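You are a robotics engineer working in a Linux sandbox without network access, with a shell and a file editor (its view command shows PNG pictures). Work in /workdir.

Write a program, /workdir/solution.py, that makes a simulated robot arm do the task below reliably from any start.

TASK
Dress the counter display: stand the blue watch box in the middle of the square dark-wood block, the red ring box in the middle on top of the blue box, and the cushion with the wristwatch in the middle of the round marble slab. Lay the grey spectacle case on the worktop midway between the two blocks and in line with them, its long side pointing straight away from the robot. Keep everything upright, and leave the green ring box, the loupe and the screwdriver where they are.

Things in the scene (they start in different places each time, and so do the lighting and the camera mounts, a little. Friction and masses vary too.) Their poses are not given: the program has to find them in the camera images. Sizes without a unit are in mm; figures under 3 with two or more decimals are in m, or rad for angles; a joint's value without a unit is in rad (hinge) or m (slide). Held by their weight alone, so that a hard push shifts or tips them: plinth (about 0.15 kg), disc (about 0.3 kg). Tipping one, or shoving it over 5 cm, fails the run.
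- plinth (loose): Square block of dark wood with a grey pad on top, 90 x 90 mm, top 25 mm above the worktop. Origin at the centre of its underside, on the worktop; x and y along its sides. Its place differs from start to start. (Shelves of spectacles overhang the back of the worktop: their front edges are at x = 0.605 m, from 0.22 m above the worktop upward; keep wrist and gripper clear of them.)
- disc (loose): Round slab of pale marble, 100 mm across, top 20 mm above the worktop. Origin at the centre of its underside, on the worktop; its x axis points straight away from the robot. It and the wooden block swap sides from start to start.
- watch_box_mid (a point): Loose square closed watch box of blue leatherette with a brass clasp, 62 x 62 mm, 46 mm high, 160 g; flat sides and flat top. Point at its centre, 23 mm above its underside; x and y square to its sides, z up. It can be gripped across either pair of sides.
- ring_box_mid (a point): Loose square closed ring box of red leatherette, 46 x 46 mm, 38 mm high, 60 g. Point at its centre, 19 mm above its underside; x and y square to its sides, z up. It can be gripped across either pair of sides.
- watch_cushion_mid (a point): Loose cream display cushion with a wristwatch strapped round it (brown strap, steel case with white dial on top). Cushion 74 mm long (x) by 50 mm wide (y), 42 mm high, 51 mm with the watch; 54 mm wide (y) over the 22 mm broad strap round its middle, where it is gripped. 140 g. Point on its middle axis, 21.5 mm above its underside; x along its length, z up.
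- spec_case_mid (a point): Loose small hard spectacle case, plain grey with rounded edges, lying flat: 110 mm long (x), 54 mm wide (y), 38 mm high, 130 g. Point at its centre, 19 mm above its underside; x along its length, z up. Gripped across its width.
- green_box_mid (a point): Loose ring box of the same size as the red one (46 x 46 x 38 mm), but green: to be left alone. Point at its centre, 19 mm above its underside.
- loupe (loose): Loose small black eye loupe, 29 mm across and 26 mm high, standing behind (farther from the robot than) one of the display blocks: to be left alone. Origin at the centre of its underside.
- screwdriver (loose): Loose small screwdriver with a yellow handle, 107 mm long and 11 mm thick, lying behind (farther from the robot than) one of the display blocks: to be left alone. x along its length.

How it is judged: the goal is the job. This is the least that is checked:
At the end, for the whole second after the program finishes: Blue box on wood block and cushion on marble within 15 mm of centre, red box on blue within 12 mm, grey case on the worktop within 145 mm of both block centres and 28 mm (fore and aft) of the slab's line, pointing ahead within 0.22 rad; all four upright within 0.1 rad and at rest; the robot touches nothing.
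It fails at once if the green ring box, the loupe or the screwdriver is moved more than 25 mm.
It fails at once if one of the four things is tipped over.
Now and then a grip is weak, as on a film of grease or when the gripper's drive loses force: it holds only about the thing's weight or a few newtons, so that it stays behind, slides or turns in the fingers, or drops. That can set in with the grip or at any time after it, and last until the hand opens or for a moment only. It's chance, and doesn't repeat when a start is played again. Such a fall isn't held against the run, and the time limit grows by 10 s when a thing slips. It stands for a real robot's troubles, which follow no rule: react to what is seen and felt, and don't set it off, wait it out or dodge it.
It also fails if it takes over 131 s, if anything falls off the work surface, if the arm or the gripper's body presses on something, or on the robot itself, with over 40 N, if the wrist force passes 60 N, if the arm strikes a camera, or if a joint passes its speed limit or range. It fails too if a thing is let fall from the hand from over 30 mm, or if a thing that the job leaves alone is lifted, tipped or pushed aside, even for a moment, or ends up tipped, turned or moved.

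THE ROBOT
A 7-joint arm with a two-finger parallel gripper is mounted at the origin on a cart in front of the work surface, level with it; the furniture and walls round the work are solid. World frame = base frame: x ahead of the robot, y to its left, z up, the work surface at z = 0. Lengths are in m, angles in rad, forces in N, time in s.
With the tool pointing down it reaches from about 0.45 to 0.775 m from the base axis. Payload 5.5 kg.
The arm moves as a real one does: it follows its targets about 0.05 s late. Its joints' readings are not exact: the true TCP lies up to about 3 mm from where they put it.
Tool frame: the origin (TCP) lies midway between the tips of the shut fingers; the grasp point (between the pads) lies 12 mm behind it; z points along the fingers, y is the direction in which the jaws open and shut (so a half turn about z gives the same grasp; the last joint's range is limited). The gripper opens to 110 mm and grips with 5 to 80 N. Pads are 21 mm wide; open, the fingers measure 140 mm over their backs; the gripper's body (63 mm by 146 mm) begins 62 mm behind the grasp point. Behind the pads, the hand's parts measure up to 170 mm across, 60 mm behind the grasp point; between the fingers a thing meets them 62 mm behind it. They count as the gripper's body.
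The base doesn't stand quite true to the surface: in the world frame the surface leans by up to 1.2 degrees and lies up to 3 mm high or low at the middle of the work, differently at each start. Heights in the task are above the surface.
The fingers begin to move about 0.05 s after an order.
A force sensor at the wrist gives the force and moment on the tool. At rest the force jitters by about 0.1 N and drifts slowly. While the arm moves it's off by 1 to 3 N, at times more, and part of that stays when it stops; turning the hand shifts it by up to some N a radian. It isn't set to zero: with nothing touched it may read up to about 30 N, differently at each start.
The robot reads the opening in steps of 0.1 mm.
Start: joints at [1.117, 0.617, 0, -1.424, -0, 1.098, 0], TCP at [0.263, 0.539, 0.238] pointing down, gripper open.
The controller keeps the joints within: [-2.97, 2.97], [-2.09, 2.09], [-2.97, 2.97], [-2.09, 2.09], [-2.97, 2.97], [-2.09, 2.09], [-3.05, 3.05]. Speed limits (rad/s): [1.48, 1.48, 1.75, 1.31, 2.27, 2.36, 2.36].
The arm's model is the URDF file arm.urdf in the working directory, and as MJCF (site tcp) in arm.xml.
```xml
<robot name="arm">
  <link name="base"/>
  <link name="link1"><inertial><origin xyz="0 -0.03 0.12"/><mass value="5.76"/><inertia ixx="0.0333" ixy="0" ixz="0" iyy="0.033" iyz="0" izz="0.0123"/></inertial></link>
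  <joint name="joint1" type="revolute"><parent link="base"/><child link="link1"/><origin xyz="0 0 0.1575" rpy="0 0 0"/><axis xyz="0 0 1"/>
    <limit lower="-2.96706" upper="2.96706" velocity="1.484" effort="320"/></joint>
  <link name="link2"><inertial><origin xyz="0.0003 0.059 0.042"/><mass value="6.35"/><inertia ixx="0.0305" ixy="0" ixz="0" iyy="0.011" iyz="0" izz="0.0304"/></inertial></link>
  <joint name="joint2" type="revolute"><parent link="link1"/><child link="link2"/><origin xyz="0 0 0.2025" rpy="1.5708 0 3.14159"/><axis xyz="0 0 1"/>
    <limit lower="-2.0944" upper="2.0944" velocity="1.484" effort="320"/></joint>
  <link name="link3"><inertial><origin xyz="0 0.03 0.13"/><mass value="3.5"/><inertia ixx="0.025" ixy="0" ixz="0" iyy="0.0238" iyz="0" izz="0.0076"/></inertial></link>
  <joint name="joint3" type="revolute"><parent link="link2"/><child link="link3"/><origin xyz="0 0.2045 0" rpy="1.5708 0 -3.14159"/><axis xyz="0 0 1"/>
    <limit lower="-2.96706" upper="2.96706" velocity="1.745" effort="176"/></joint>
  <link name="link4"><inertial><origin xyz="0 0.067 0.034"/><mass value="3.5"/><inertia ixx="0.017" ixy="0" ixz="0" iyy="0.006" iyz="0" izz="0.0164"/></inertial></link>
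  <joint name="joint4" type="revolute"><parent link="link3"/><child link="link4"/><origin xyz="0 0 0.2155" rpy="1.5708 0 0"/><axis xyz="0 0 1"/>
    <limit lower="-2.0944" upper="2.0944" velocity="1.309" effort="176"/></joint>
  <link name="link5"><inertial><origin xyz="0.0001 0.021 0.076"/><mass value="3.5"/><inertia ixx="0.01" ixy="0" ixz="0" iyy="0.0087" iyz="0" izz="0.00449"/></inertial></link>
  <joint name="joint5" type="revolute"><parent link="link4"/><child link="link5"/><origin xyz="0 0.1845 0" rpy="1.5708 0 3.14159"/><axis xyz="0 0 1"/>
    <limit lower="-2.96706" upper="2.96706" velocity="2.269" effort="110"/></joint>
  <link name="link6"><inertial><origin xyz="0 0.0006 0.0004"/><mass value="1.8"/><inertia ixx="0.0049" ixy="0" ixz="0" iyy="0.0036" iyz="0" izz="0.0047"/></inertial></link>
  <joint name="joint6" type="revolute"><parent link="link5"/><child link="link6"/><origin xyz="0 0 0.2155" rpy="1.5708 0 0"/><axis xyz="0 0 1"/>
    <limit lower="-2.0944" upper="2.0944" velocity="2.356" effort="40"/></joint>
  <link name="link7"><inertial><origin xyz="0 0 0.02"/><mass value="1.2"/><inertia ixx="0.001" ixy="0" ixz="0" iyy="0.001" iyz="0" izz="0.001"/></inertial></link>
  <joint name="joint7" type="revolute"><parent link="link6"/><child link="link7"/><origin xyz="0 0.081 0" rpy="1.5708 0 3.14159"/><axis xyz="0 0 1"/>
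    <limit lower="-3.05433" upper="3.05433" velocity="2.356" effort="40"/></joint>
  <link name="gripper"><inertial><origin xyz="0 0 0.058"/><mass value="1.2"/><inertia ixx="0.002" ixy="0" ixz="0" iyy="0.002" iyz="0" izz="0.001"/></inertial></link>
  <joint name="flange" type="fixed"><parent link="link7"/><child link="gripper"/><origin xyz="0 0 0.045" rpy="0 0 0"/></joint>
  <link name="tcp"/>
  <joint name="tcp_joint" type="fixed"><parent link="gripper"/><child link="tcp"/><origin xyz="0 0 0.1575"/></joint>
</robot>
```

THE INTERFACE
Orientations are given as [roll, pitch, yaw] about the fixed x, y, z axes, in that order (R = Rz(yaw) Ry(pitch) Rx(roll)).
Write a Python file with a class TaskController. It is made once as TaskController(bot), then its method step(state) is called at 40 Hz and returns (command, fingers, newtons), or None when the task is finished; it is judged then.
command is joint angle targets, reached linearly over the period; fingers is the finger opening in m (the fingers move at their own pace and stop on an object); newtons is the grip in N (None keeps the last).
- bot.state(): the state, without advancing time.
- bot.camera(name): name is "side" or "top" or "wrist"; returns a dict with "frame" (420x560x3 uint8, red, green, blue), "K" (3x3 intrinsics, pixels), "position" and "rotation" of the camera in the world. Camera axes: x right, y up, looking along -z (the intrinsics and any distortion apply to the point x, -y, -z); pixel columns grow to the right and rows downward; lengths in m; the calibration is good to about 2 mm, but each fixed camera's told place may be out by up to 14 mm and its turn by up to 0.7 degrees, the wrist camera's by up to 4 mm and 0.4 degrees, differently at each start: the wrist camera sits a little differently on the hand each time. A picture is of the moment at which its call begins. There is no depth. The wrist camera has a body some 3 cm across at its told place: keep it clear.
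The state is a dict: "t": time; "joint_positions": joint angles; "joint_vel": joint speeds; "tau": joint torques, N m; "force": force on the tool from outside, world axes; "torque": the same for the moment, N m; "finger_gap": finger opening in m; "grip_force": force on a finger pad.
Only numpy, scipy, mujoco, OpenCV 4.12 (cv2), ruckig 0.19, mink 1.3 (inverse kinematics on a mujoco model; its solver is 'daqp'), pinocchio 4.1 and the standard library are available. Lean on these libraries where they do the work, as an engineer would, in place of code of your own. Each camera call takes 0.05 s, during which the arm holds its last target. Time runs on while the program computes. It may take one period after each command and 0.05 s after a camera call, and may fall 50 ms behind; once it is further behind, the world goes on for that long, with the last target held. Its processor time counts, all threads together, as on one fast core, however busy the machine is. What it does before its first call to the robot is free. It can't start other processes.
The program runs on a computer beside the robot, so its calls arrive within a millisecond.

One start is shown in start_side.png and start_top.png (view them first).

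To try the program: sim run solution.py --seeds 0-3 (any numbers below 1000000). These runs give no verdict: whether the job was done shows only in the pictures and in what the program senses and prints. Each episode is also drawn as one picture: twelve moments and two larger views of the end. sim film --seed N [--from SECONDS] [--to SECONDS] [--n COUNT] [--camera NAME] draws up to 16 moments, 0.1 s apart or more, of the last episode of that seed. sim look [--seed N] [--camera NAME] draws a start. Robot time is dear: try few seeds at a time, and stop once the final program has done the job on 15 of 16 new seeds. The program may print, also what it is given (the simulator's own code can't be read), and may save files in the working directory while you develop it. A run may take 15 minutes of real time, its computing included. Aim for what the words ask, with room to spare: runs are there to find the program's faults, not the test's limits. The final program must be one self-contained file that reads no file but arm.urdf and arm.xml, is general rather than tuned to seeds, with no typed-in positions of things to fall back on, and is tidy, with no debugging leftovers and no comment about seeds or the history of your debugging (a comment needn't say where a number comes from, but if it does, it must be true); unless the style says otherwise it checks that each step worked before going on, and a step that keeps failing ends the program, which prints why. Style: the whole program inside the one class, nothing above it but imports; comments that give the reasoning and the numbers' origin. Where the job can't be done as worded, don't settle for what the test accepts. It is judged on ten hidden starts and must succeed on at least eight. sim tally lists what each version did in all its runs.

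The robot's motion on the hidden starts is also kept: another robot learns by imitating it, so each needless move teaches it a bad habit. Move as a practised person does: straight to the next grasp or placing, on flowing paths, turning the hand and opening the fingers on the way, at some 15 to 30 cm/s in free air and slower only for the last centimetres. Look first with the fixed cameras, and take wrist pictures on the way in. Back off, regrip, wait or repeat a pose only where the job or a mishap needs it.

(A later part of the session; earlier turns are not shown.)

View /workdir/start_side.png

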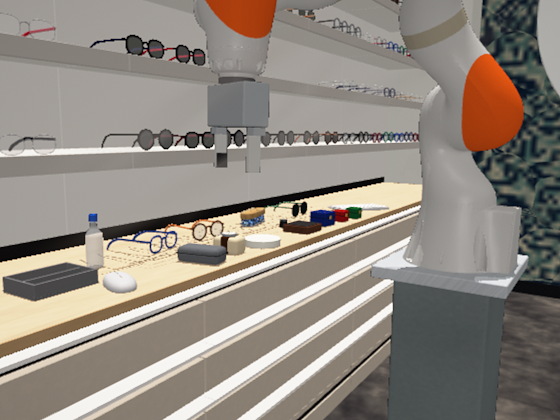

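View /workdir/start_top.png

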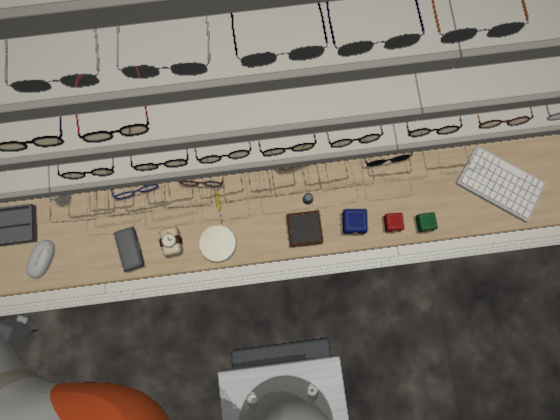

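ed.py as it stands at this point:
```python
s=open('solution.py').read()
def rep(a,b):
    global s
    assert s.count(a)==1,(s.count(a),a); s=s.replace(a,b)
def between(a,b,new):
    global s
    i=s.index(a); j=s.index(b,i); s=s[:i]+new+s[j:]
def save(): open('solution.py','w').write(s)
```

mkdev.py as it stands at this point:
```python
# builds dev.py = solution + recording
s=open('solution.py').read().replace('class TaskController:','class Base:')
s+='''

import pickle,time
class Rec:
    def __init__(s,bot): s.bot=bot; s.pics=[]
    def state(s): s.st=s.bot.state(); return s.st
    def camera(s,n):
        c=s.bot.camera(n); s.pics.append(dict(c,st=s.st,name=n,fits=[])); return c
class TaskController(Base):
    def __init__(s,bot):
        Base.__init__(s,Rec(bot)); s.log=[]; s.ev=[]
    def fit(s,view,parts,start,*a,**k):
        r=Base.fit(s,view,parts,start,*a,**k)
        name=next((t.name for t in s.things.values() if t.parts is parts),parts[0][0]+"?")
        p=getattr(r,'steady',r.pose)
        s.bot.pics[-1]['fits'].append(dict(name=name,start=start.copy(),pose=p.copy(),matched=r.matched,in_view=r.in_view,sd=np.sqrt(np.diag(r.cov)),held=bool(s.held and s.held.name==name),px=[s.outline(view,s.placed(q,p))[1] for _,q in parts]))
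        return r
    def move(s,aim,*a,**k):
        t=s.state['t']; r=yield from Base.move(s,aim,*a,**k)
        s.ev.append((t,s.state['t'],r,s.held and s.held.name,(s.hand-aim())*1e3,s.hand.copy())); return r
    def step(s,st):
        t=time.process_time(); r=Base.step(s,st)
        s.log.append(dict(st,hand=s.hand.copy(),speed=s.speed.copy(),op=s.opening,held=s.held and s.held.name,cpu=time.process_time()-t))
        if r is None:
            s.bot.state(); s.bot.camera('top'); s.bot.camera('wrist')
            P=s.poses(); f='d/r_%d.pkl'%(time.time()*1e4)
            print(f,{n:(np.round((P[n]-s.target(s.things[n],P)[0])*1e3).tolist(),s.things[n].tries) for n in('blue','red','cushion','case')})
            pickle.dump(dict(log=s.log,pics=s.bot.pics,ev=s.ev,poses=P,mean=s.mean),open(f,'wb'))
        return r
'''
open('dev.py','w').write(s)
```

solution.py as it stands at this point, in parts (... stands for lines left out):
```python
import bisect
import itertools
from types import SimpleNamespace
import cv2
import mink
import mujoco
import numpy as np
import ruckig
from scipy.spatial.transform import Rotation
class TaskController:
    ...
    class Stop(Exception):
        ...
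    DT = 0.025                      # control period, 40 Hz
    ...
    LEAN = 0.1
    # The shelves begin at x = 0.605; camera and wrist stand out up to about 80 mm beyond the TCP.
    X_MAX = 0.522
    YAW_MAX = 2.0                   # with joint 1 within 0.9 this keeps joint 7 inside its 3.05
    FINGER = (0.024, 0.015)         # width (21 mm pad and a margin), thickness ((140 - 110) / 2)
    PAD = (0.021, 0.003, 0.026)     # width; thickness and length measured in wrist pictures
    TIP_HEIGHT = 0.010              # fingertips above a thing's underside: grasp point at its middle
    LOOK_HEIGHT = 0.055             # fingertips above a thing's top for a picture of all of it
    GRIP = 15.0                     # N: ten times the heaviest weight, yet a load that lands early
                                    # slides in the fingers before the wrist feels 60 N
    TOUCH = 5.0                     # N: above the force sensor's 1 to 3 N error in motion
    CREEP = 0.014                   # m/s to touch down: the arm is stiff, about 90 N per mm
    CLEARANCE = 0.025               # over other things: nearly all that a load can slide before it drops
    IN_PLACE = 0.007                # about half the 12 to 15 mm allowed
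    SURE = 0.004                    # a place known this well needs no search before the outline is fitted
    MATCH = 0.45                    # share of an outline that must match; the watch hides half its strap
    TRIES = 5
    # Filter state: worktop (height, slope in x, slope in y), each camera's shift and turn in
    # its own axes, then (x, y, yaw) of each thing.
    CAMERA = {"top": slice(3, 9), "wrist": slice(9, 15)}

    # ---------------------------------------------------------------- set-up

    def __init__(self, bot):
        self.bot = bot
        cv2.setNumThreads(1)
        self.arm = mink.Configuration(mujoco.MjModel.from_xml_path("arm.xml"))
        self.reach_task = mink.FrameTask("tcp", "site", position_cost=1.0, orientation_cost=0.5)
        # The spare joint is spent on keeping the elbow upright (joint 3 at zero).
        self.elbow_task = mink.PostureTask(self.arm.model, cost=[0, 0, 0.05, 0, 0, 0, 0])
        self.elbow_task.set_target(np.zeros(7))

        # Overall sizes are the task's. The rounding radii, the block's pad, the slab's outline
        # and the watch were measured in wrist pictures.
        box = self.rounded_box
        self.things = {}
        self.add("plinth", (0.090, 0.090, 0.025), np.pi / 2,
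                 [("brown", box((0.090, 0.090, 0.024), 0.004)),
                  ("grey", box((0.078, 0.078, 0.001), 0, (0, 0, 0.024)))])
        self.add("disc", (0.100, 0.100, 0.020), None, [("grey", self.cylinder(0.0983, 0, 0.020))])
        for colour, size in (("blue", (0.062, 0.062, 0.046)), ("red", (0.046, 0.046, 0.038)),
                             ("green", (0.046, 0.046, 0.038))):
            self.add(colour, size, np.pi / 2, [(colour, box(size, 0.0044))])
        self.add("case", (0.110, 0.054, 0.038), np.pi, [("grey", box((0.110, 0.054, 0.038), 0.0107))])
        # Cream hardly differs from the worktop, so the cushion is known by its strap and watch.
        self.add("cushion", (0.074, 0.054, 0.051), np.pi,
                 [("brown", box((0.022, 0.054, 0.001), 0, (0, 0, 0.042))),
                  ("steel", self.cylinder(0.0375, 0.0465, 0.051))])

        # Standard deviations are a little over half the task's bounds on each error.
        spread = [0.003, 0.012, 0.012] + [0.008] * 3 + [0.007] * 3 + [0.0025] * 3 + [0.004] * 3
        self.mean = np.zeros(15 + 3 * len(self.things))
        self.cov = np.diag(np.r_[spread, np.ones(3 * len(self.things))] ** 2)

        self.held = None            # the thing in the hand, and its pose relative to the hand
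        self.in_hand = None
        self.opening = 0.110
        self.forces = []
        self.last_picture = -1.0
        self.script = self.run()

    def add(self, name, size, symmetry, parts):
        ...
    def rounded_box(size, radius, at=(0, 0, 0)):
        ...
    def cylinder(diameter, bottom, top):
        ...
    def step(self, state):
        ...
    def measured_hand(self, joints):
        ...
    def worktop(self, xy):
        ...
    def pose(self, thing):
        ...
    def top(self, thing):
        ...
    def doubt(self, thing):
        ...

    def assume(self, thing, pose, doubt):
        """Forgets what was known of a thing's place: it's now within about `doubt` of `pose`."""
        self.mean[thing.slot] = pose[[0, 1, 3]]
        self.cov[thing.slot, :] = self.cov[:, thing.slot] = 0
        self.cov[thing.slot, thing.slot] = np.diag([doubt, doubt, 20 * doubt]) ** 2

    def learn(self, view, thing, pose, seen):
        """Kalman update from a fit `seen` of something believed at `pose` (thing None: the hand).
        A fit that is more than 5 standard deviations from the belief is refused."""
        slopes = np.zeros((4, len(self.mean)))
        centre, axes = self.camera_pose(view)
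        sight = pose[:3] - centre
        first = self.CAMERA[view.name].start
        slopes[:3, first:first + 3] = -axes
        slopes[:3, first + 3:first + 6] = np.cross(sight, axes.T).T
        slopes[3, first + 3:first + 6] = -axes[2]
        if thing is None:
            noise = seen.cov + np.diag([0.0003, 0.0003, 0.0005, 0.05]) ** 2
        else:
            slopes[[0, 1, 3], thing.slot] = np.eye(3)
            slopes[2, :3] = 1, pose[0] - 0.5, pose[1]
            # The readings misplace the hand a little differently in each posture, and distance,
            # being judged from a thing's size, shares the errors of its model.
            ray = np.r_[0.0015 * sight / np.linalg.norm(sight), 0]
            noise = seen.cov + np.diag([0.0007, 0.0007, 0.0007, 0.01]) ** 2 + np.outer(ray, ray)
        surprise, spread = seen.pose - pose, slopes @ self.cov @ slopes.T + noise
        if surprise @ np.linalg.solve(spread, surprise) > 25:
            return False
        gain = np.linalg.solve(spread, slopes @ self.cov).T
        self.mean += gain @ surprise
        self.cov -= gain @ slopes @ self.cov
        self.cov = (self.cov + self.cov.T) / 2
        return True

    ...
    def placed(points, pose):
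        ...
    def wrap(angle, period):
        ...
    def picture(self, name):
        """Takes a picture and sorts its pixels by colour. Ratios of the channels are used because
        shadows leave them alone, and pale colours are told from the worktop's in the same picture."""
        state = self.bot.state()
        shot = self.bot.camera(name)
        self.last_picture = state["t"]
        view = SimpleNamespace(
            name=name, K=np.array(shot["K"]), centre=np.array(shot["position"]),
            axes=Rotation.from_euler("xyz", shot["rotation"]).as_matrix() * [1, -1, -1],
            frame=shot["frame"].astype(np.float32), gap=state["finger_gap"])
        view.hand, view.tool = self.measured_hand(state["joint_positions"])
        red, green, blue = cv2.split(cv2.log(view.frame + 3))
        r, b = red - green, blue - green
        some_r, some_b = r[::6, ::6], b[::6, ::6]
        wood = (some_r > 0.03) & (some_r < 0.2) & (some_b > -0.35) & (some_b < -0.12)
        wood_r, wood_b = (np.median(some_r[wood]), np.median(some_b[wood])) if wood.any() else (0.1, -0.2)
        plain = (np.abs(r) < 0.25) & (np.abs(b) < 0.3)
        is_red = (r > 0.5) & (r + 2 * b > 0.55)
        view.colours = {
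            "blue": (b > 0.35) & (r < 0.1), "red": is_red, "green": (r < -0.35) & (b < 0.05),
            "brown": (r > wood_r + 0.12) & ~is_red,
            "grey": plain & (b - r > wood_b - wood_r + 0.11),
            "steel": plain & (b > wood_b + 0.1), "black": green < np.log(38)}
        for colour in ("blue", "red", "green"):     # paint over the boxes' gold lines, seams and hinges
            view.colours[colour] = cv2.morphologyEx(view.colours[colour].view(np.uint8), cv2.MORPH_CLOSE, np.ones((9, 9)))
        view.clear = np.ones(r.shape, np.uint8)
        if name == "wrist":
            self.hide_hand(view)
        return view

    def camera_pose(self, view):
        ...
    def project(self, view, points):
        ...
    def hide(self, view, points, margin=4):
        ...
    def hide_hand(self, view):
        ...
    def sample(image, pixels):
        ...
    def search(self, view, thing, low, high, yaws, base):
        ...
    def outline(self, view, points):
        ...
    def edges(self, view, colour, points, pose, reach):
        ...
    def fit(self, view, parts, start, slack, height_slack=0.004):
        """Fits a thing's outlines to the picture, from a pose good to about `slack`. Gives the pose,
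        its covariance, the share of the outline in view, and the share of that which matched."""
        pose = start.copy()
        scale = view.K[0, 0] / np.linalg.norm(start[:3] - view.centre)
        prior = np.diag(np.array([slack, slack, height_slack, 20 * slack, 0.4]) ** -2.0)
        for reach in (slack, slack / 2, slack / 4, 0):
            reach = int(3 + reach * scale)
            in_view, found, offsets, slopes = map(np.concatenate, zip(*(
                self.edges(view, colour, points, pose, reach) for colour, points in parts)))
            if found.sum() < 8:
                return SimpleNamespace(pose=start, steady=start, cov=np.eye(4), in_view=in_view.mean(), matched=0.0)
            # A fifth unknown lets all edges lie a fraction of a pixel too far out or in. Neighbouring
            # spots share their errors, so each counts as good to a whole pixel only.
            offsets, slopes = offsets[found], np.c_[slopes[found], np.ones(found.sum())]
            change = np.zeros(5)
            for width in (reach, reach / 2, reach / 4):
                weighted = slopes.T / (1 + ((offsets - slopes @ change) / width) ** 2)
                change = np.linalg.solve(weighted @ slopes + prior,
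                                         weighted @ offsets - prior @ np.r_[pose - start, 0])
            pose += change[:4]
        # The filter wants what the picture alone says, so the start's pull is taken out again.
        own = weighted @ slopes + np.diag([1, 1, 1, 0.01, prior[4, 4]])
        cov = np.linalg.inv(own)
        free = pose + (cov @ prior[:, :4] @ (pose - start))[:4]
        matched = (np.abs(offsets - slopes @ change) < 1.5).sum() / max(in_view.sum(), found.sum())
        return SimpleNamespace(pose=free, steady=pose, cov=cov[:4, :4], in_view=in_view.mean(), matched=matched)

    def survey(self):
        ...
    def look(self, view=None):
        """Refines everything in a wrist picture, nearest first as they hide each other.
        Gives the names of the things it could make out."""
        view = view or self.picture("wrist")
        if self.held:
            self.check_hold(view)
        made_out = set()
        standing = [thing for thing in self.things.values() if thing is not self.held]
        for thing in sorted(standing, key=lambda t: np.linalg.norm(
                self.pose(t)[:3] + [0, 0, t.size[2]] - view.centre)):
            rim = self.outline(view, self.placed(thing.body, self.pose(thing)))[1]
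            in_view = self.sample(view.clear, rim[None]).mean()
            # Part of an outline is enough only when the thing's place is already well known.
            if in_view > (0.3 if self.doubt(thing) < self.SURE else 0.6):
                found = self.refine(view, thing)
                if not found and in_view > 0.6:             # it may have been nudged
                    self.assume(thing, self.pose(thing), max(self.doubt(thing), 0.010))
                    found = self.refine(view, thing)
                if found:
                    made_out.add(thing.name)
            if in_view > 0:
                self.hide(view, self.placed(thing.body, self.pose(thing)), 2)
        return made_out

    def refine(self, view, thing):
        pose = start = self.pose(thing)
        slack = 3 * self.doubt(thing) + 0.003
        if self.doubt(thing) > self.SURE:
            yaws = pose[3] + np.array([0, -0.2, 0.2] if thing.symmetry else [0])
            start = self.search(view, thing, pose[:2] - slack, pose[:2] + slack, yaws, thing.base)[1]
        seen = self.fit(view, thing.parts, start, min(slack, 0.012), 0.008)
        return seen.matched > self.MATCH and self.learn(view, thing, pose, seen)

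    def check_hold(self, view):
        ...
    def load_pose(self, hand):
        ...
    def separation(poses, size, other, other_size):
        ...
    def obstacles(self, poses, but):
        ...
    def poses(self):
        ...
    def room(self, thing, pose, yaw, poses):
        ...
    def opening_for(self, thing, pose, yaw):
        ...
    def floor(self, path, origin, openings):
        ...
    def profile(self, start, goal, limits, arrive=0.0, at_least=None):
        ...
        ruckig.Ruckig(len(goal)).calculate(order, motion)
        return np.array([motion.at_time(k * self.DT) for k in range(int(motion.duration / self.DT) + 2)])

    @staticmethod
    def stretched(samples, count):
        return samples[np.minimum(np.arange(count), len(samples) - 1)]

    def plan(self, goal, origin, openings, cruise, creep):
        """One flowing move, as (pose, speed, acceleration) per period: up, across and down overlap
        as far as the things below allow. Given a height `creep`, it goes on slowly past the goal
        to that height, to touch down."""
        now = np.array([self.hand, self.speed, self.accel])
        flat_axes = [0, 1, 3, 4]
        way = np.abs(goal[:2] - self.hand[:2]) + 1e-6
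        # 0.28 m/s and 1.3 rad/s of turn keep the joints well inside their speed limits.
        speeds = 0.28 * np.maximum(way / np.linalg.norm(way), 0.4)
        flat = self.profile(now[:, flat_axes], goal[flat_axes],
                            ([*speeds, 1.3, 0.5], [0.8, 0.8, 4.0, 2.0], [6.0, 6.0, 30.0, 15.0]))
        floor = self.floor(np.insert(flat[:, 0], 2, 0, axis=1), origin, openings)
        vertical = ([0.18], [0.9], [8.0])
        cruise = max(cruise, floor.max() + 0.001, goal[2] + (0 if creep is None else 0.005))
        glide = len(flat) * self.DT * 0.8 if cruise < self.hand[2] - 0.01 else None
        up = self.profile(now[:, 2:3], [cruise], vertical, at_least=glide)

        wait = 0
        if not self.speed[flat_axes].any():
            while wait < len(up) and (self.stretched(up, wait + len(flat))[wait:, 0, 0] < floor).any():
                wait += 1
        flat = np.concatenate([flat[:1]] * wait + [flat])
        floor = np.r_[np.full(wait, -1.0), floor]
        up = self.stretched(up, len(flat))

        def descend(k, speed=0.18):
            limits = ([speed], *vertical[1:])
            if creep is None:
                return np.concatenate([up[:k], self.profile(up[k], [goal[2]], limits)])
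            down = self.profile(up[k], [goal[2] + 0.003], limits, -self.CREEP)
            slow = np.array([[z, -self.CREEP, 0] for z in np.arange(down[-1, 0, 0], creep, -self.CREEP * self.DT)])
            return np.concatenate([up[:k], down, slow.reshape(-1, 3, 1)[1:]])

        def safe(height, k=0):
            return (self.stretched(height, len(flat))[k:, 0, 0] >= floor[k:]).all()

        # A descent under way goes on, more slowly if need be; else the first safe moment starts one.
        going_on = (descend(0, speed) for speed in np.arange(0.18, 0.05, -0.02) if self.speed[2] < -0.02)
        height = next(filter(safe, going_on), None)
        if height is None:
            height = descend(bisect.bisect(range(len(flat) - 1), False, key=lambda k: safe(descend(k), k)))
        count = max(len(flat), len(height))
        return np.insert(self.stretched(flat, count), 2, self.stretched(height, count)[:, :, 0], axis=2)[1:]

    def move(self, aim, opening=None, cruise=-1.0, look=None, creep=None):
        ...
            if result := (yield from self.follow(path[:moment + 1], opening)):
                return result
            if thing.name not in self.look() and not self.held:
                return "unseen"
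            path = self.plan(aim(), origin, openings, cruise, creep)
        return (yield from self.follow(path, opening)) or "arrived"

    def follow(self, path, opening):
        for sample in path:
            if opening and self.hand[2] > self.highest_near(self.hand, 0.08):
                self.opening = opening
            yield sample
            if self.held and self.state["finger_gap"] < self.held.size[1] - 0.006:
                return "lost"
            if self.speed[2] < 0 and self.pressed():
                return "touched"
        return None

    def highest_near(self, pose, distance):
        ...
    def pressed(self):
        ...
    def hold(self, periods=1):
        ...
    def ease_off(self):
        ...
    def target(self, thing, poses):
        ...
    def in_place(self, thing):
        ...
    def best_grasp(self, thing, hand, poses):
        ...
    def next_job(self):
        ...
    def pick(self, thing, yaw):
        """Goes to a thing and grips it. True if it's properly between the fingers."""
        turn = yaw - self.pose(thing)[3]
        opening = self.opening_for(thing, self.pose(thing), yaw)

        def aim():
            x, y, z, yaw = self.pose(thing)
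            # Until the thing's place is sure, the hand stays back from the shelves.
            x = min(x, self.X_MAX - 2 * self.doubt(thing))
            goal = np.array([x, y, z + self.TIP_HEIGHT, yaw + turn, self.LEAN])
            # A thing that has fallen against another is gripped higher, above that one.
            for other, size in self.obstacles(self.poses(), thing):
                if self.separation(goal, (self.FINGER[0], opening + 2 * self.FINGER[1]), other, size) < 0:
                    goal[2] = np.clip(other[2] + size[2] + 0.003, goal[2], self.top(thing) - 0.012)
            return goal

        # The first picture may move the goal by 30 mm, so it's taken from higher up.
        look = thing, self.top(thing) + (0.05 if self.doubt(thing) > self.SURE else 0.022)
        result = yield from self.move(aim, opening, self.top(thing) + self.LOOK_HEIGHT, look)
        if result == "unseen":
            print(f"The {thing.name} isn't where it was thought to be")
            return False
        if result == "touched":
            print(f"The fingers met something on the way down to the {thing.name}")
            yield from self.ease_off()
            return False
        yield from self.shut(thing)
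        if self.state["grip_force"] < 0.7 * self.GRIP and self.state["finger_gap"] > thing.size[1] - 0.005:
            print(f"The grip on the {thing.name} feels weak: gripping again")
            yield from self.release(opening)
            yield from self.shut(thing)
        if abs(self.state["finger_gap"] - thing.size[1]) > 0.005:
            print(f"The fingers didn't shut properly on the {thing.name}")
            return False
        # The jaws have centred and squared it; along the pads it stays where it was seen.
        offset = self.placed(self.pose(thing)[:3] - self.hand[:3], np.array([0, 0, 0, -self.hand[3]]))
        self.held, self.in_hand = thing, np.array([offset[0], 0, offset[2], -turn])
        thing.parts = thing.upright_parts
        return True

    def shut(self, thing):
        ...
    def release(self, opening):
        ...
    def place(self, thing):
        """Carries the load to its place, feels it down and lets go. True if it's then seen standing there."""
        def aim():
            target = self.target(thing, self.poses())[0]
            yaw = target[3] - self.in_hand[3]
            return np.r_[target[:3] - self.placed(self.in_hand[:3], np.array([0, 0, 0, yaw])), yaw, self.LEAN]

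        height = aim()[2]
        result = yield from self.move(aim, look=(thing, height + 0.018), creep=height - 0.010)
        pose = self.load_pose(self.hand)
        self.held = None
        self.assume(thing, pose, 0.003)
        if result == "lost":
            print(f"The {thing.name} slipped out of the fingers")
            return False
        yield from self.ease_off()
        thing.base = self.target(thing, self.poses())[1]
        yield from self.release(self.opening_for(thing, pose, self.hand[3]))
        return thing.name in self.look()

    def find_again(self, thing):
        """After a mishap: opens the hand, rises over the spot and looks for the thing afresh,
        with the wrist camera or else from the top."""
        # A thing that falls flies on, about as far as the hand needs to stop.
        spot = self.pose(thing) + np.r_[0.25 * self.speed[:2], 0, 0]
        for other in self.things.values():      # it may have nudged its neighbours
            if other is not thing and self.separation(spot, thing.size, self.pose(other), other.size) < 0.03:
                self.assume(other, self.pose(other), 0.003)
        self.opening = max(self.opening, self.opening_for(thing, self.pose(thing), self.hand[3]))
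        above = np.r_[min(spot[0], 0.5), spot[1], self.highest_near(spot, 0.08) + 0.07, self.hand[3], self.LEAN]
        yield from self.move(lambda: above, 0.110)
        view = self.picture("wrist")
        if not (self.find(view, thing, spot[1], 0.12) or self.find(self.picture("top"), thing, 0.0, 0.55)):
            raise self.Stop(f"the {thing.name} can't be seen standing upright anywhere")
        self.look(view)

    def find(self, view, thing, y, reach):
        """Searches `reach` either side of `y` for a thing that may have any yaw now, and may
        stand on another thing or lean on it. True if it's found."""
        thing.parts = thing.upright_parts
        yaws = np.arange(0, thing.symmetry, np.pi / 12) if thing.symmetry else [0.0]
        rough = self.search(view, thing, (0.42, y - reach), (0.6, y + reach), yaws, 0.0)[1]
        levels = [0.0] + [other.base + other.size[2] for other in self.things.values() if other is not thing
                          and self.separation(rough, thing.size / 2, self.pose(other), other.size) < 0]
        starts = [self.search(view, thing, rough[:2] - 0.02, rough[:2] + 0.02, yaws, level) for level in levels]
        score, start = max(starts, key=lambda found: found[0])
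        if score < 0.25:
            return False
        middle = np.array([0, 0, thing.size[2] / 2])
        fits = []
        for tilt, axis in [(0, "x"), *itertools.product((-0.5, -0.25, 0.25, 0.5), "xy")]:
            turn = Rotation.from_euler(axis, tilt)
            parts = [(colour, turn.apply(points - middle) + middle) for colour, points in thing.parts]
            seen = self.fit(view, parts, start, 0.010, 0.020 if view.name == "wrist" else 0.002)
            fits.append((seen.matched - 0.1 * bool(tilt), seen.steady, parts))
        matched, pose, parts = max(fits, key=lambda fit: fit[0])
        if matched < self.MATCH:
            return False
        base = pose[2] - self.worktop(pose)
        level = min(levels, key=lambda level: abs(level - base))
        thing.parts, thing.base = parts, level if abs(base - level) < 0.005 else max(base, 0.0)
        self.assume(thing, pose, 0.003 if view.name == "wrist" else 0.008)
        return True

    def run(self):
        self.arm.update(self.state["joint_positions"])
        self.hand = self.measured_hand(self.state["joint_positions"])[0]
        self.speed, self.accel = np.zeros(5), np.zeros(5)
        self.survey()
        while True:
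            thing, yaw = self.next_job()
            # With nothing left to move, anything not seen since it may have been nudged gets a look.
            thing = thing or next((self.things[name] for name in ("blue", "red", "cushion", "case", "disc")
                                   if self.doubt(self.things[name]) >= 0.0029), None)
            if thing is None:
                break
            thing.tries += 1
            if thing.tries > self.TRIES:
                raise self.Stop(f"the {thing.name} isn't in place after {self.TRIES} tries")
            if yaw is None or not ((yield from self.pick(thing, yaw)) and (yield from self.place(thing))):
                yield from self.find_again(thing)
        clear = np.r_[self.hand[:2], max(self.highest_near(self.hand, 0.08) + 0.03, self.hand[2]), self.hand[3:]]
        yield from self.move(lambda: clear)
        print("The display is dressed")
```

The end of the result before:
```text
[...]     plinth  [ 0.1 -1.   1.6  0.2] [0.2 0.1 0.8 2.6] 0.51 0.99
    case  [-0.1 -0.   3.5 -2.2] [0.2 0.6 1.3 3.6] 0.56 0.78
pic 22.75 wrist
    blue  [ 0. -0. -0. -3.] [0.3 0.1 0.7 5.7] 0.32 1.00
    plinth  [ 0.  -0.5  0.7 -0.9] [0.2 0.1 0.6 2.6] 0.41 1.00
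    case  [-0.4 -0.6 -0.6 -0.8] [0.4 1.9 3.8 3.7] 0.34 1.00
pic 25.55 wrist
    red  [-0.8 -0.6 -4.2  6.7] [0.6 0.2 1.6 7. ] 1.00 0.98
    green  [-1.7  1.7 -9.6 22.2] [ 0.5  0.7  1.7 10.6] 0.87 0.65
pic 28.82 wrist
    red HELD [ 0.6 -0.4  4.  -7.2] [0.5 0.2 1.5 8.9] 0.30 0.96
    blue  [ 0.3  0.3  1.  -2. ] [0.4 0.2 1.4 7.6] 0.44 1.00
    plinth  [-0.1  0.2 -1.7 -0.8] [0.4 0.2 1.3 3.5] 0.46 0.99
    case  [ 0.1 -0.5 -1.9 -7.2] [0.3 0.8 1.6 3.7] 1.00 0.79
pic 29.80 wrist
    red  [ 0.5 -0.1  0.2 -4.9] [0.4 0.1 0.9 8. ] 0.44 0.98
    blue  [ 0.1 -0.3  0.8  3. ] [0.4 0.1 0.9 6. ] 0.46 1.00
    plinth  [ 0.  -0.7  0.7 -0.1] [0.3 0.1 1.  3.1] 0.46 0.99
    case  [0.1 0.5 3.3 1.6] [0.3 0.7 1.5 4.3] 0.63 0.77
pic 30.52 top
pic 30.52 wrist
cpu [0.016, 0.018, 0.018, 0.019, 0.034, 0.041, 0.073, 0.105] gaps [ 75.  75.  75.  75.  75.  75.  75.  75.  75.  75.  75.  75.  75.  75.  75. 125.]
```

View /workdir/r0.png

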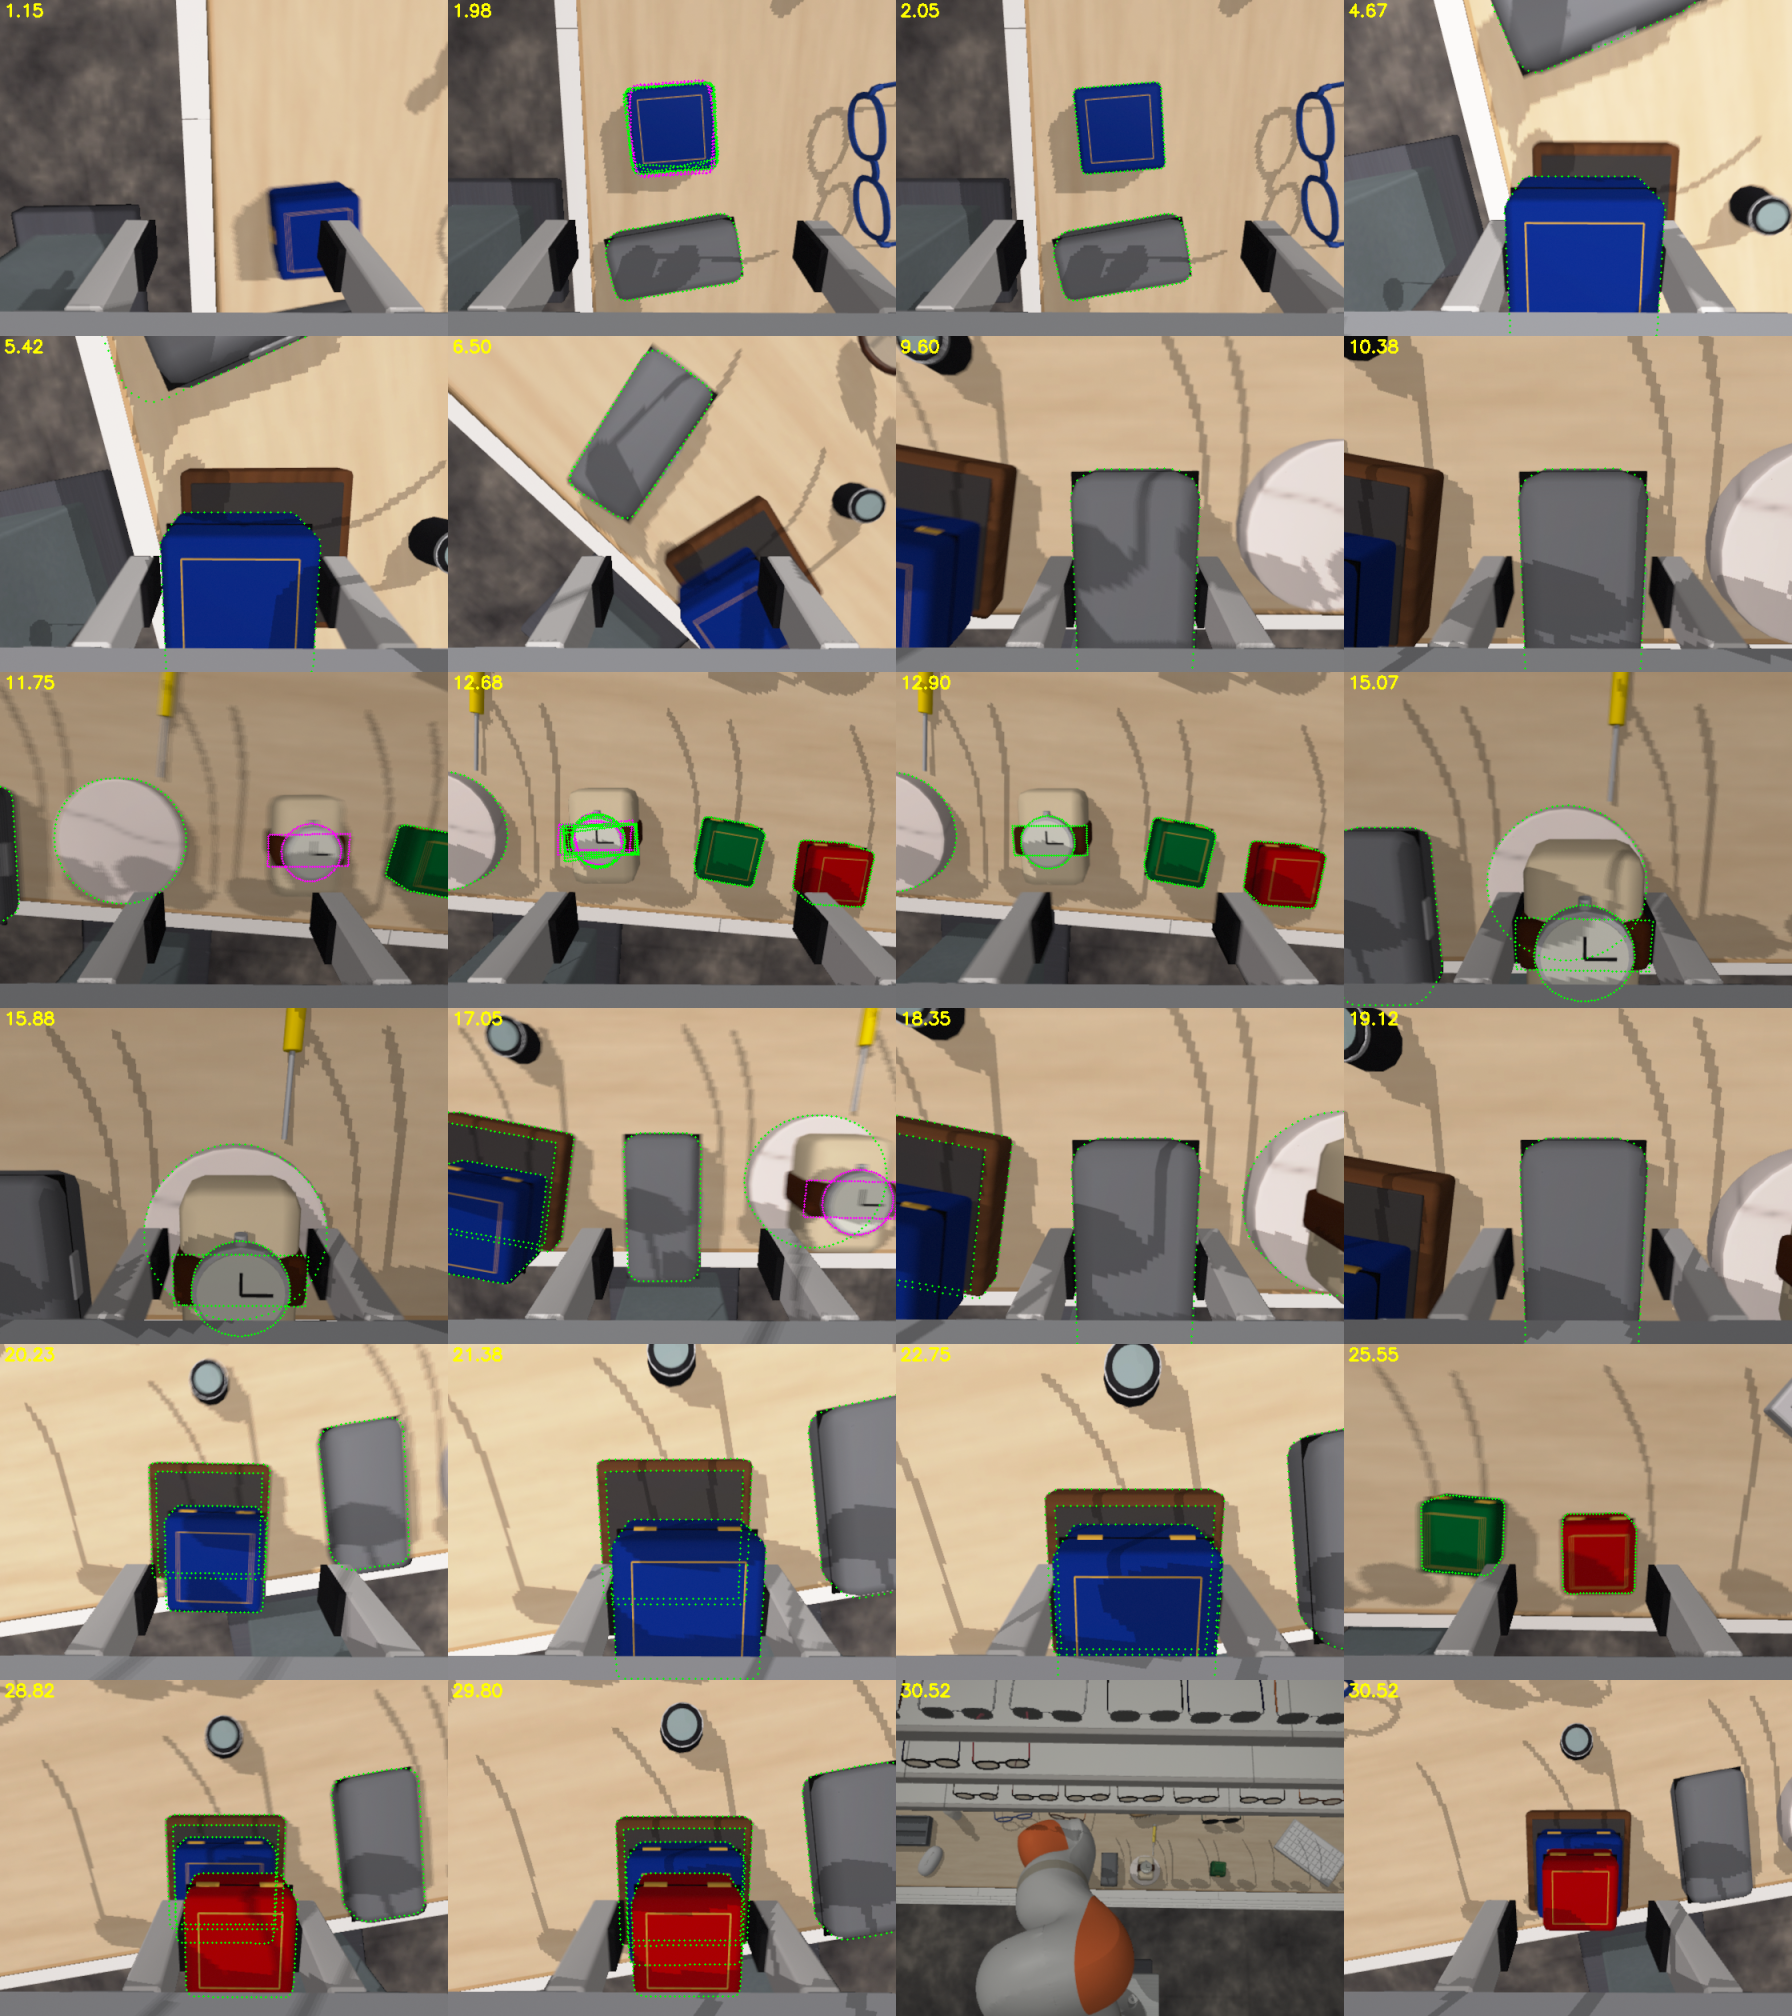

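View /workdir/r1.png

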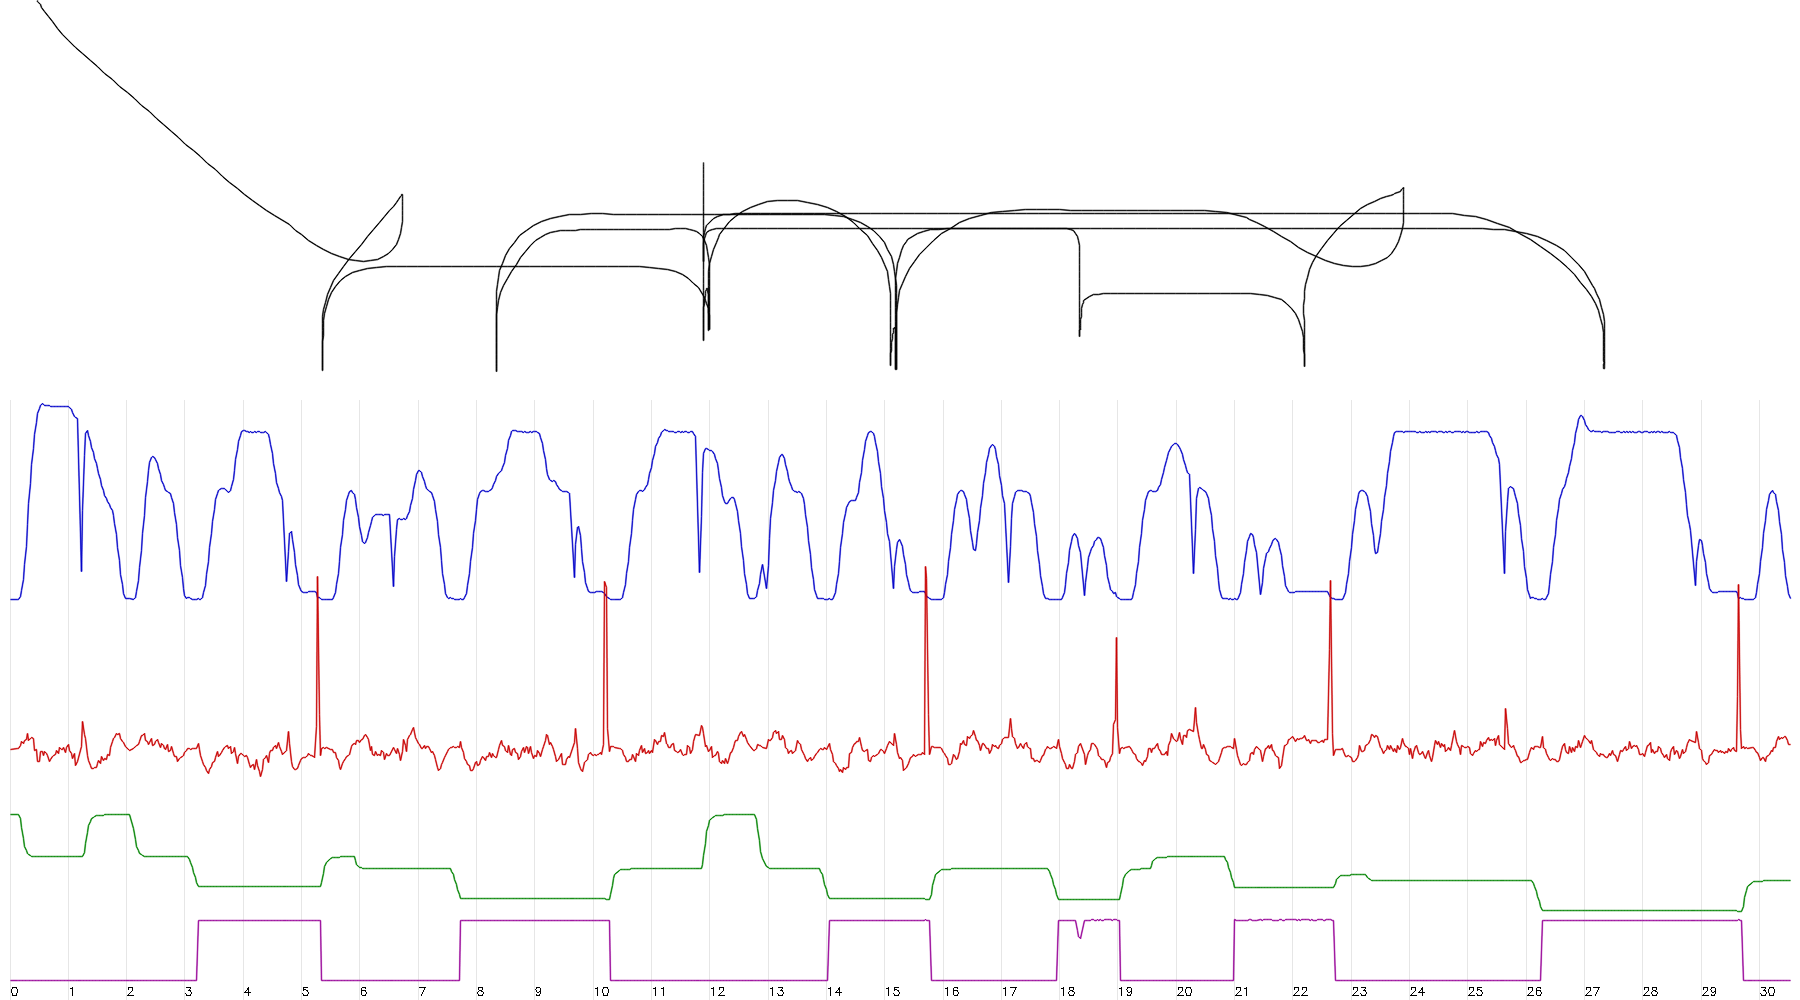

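```bash
cd /workdir; python - <<'E'
from ed import *
import ed
rep("    MATCH = 0.45                    # share of an outline that must match; the watch hides half its strap\n","    MATCH = 0.55                    # share of an outline that must lie on edges of the right colour\n")
rep("        self.in_hand = None\n","        self.in_hand = None\n        self.unchecked = set()      # things not seen since something fell near them\n")
rep('''    def learn(self''','''    def unsettle(self, thing, doubt):
        """Allows that a thing may have been nudged by about `doubt`."""
        self.cov[thing.slot, thing.slot] += np.diag([doubt, doubt, 20 * doubt]) ** 2

    def learn(self''')
between("            # The readings misplace","        surprise, spread",'''            # The readings misplace the hand a little differently in each posture; distance, being
            # judged from a thing's size, shares the errors of its model; and a blurred picture
            # was seen to trail the hand by up to 0.012 s.
            ray, blur = np.r_[0.0015 * sight / np.linalg.norm(sight), 0], 0.012 * view.speed
            noise = (seen.cov + np.diag([0.0007, 0.0007, 0.0007, 0.01]) ** 2
                     + np.outer(ray, ray) + np.outer(blur, blur))
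''')
rep('gap=state["finger_gap"])','gap=state["finger_gap"],\n            speed=self.speed[:4] * (name == "wrist"))')
between("            in_view, found, offsets, slopes = map","            if found.sum() < 8",'''            each = [self.edges(view, colour, points, pose, reach) for colour, points in parts]
            in_view, found, offsets, slopes = map(np.concatenate, zip(*each))
''')
between("        matched = (np.abs(offsets","        return SimpleNamespace(pose=free",'''        matched = max((hit & (np.abs(offset - slope @ change[:4]) < 1.5)).sum() / max((shown | hit).sum(), 10)
                      for shown, hit, offset, slope in each)
''')
rep("in_view=in_view.mean(), matched=0.0","matched=0.0")
rep("in_view=in_view.mean(), matched=matched","matched=matched")
rep("            in_view, found, offsets, slopes = map","            _, found, offsets, slopes = map")
rep('''Gives the pose,
        its covariance, the share of the outline in view, and the share of that which matched."""''','''Gives the fitted
        pose (`steady`), the same without the pull of the start (`pose`, with its `cov`), and the
        share of visible outline that `matched`, for the part that matched best."""''')
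between("            # Part of an outline is enough","            if in_view > 0:",'''            # Part of an outline is enough only when the thing's place is already roughly known.
            whole, known = in_view > 0.6, self.doubt(thing) < 0.007
            if whole or (known and in_view > 0.25):
                found = self.refine(view, thing, whole)
                if whole and known and not found:           # it may have been nudged
                    before = self.cov.copy()
                    self.unsettle(thing, 0.012)
                    found = self.refine(view, thing, whole)
                    self.cov = self.cov if found else before
                if found:
                    made_out.add(thing.name)
''')
rep("        return made_out\n","        self.unchecked -= made_out\n        return made_out\n")
rep("def refine(self, view, thing):","def refine(self, view, thing, whole):")
rep("        if self.doubt(thing) > self.SURE:\n            yaws","        if whole and self.doubt(thing) > self.SURE:\n            yaws")
rep("min(slack, 0.012), 0.008)","min(slack, 0.015), 0.008)")
# plan: hover
rep("def plan(self, goal, origin, openings, cruise, creep):","def plan(self, goal, origin, openings, view_from, creep):")
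rep('''        vertical = ([0.18], [0.9], [8.0])
        cruise = max(cruise, floor.max() + 0.001, goal[2] + (0 if creep is None else 0.005))
''','''        if view_from is not None:
            far = np.linalg.norm(flat[:, 0, :2] - goal[:2], axis=1) > self.LOOK_DISTANCE
            floor = np.where(far & (np.arange(len(flat)) > len(flat) / 2), np.maximum(floor, view_from), floor)
        vertical = ([0.18], [0.9], [8.0])
        cruise = max(floor.max() + 0.008, goal[2] + (0 if creep is None else 0.005))
''')
between("    def move(","    def follow(",'''    def move(self, aim, opening=None, subject=None, view_from=None, creep=None):
        """Moves to aim(), changing to `opening` once the fingers are clear. Given a `subject` thing,
        it takes a picture on the way in, no lower than `view_from`, and aims anew. Gives "arrived",
        "touched", "unseen" (the subject wasn't made out) or "lost" (the load has left the fingers)."""
        origin = self.hand.copy()
        openings = (self.held.size[1],) * 2 if self.held else (self.opening, opening or self.opening)
        # A picture holds the arm for 0.05 s and blurs with speed, so it's taken where the move is
        # slow anyway, as it bends downward. A goal that may still be 30 mm out gets an early one too.
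        distances = [self.LOOK_DISTANCE] if subject else []
        if subject and self.doubt(subject) > 0.007:
            distances.insert(0, 0.08)
        for distance in distances:
            path = self.plan(aim(), origin, openings, view_from, creep)
            moment = np.argmax(np.linalg.norm(path[:, 0, :2] - path[-1, 0, :2], axis=1) <= distance)
            if result := (yield from self.follow(path[:moment + 1], opening)):
                return result
            made_out = self.look()
        if subject and subject is not self.held and subject.name not in made_out:
            return "unseen"
        return (yield from self.follow(self.plan(aim(), origin, openings, None, creep), opening)) or "arrived"

''')
between("        # The first picture may move","        if result == \"unseen\"","        result = yield from self.move(aim, opening, thing, self.top(thing) + self.LOOK_HEIGHT)\n")
rep("    LOOK_HEIGHT = 0.055             # fingertips above a thing's top for a picture of all of it\n","    LOOK_HEIGHT = 0.040             # fingertips above a thing's top for a picture of all of it\n    LOOK_DISTANCE = 0.010           # still to go sideways at that picture: about 0.1 m/s by then\n")
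rep("self.move(aim, look=(thing, height + 0.018), creep","self.move(aim, subject=thing, view_from=height + 0.022, creep")
between("    def find_again(","    def find(",'''    def find_again(self, thing):
        """After a mishap: opens the hand, rises over the spot and looks for the thing afresh,
        with the wrist camera or else from the top."""
        spot = self.pose(thing)
        self.opening = max(self.opening, self.opening_for(thing, spot, self.hand[3]))
        above = np.r_[min(spot[0], 0.5), spot[1], self.highest_near(spot, 0.08) + 0.06, self.hand[3], self.LEAN]
        yield from self.move(lambda: above, 0.110)
        if thing.fell or thing.name not in self.look():
            view = self.picture("wrist")
            if not (self.find(view, thing, spot[1], 0.12) or self.find(self.picture("top"), thing, 0.0, 0.55)):
                raise self.Stop(f"the {thing.name} can't be seen standing upright anywhere")
            thing.fell = False
            self.look(view)

''')
rep("tries=0)","tries=0, fell=False)")
between("        pose = self.load_pose(self.hand)\n","    def find_again",'''        pose = self.load_pose(self.hand)
        self.held = None
        if result == "lost":
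            print(f"The {thing.name} slipped out of the fingers")
            pose[:2] += 0.2 * self.speed[:2]    # it flies on, about as far as the hand needs to stop
            self.assume(thing, pose, 0.02)
        else:
            yield from self.ease_off()
            self.assume(thing, pose, 0.003)
            thing.base = self.target(thing, self.poses())[1]
            yield from self.release(self.opening_for(thing, pose, self.hand[3]))
            if thing.name in self.look():
                return True
            print(f"The {thing.name} isn't standing where it was let go")
        thing.fell = True
        for other in self.things.values():
            if other is not thing and self.separation(pose, thing.size, self.pose(other), other.size) < 0.03:
                self.unsettle(other, 0.003)
                self.unchecked.add(other.name)
        return False

''')
rep('''("blue", "red", "cushion", "case", "disc")
                                   if self.doubt(self.things[name]) >= 0.0029), None)''','''("blue", "red", "cushion", "case")
                                   if name in self.unchecked), None)''')
rep('''        for tilt, axis in [(0, "x"), *itertools.product((-0.5, -0.25, 0.25, 0.5), "xy")]:''','''        for tilt, axis in [(0, "x"), *itertools.product((-0.5, -0.25, 0.25, 0.5, np.pi / 2), "xy")]:''')
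rep("seen.steady, parts))\n        matched, pose, parts = max","seen.steady, parts, tilt))\n        matched, pose, parts, tilt = max")
rep("        base = pose[2] - self.worktop(pose)\n","        if tilt > 1:\n            raise self.Stop(f\"the {thing.name} has fallen on its side\")\n        base = pose[2] - self.worktop(pose)\n")
rep("        self.hand = self.measured_hand(self.state[\"joint_positions\"])[0]\n        self.speed, self.accel = np.zeros(5), np.zeros(5)\n","        self.hand = self.measured_hand(self.state[\"joint_positions\"])[0]\n")
rep("        self.opening = 0.110\n","        self.hand, self.speed, self.accel = np.zeros((3, 5))    # as last ordered\n        self.opening = 0.110\n")
save()
E
sed -i 's/in_view=r.in_view/in_view=0/' mkdev.py; python mkdev.py; sim run dev.py --seeds 11-14 | grep -v drawn
```

```text
seed 11: ran (24.8 s)
  peaks (forces smoothed over 0.04 s; joint_speed as a share of its limit): {'wrist_N': 19.05, 'joint_speed': 0.79}
  printed:
    The cushion isn't where it was thought to be
    The display is dressed
    d/r_17992186492986.pkl {'blue': ([0.0, 0.0, -0.0, -7.0], 1), 'red': ([0.0, 0.0, -0.0, -16.0], 1), 'cushion': ([0.0, -0.0, 0.0, -18.0], 2), 'case': ([0.0, -1.0, 0.0, 0.0], 1)}
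seed 12: ran (20.8 s)
  peaks (forces smoothed over 0.04 s; joint_speed as a share of its limit): {'wrist_N': 20.33, 'joint_speed': 0.5}
  printed:
    The display is dressed
    d/r_17992186441904.pkl {'blue': ([1.0, 0.0, -0.0, 4.0], 1), 'red': ([0.0, -0.0, 0.0, -2.0], 1), 'cushion': ([0.0, 0.0, -0.0, 2.0], 1), 'case': ([-1.0, -0.0, 0.0, 3.0], 1)}
seed 13: ran (22.95 s, 0.05 s of it while the program computed)
  peaks (forces smoothed over 0.04 s; joint_speed as a share of its limit): {'wrist_N': 20.8, 'joint_speed': 0.46}
  printed:
    The display is dressed
    d/r_17992186504292.pkl {'blue': ([0.0, 0.0, 0.0, -1.0], 1), 'red': ([-0.0, 0.0, 0.0, 3.0], 1), 'cushion': ([0.0, -0.0, -0.0, -6.0], 1), 'case': ([-2.0, 0.0, 0.0, -3.0], 1)}
seed 14: ran (21.17 s)
  peaks (forces smoothed over 0.04 s; joint_speed as a share of its limit): {'wrist_N': 18.25, 'joint_speed': 0.4}
  printed:
    The red has slid 11 mm in the fingers
    The display is dressed
    d/r_17992186453459.pkl {'blue': ([0.0, 0.0, -0.0, 2.0], 1), 'red': ([3.0, -1.0, 0.0, -2.0], 1), 'cushion': ([1.0, 0.0, -0.0, 12.0], 1), 'case': ([-0.0, -0.0, 0.0, 3.0], 1)}
4 run
```

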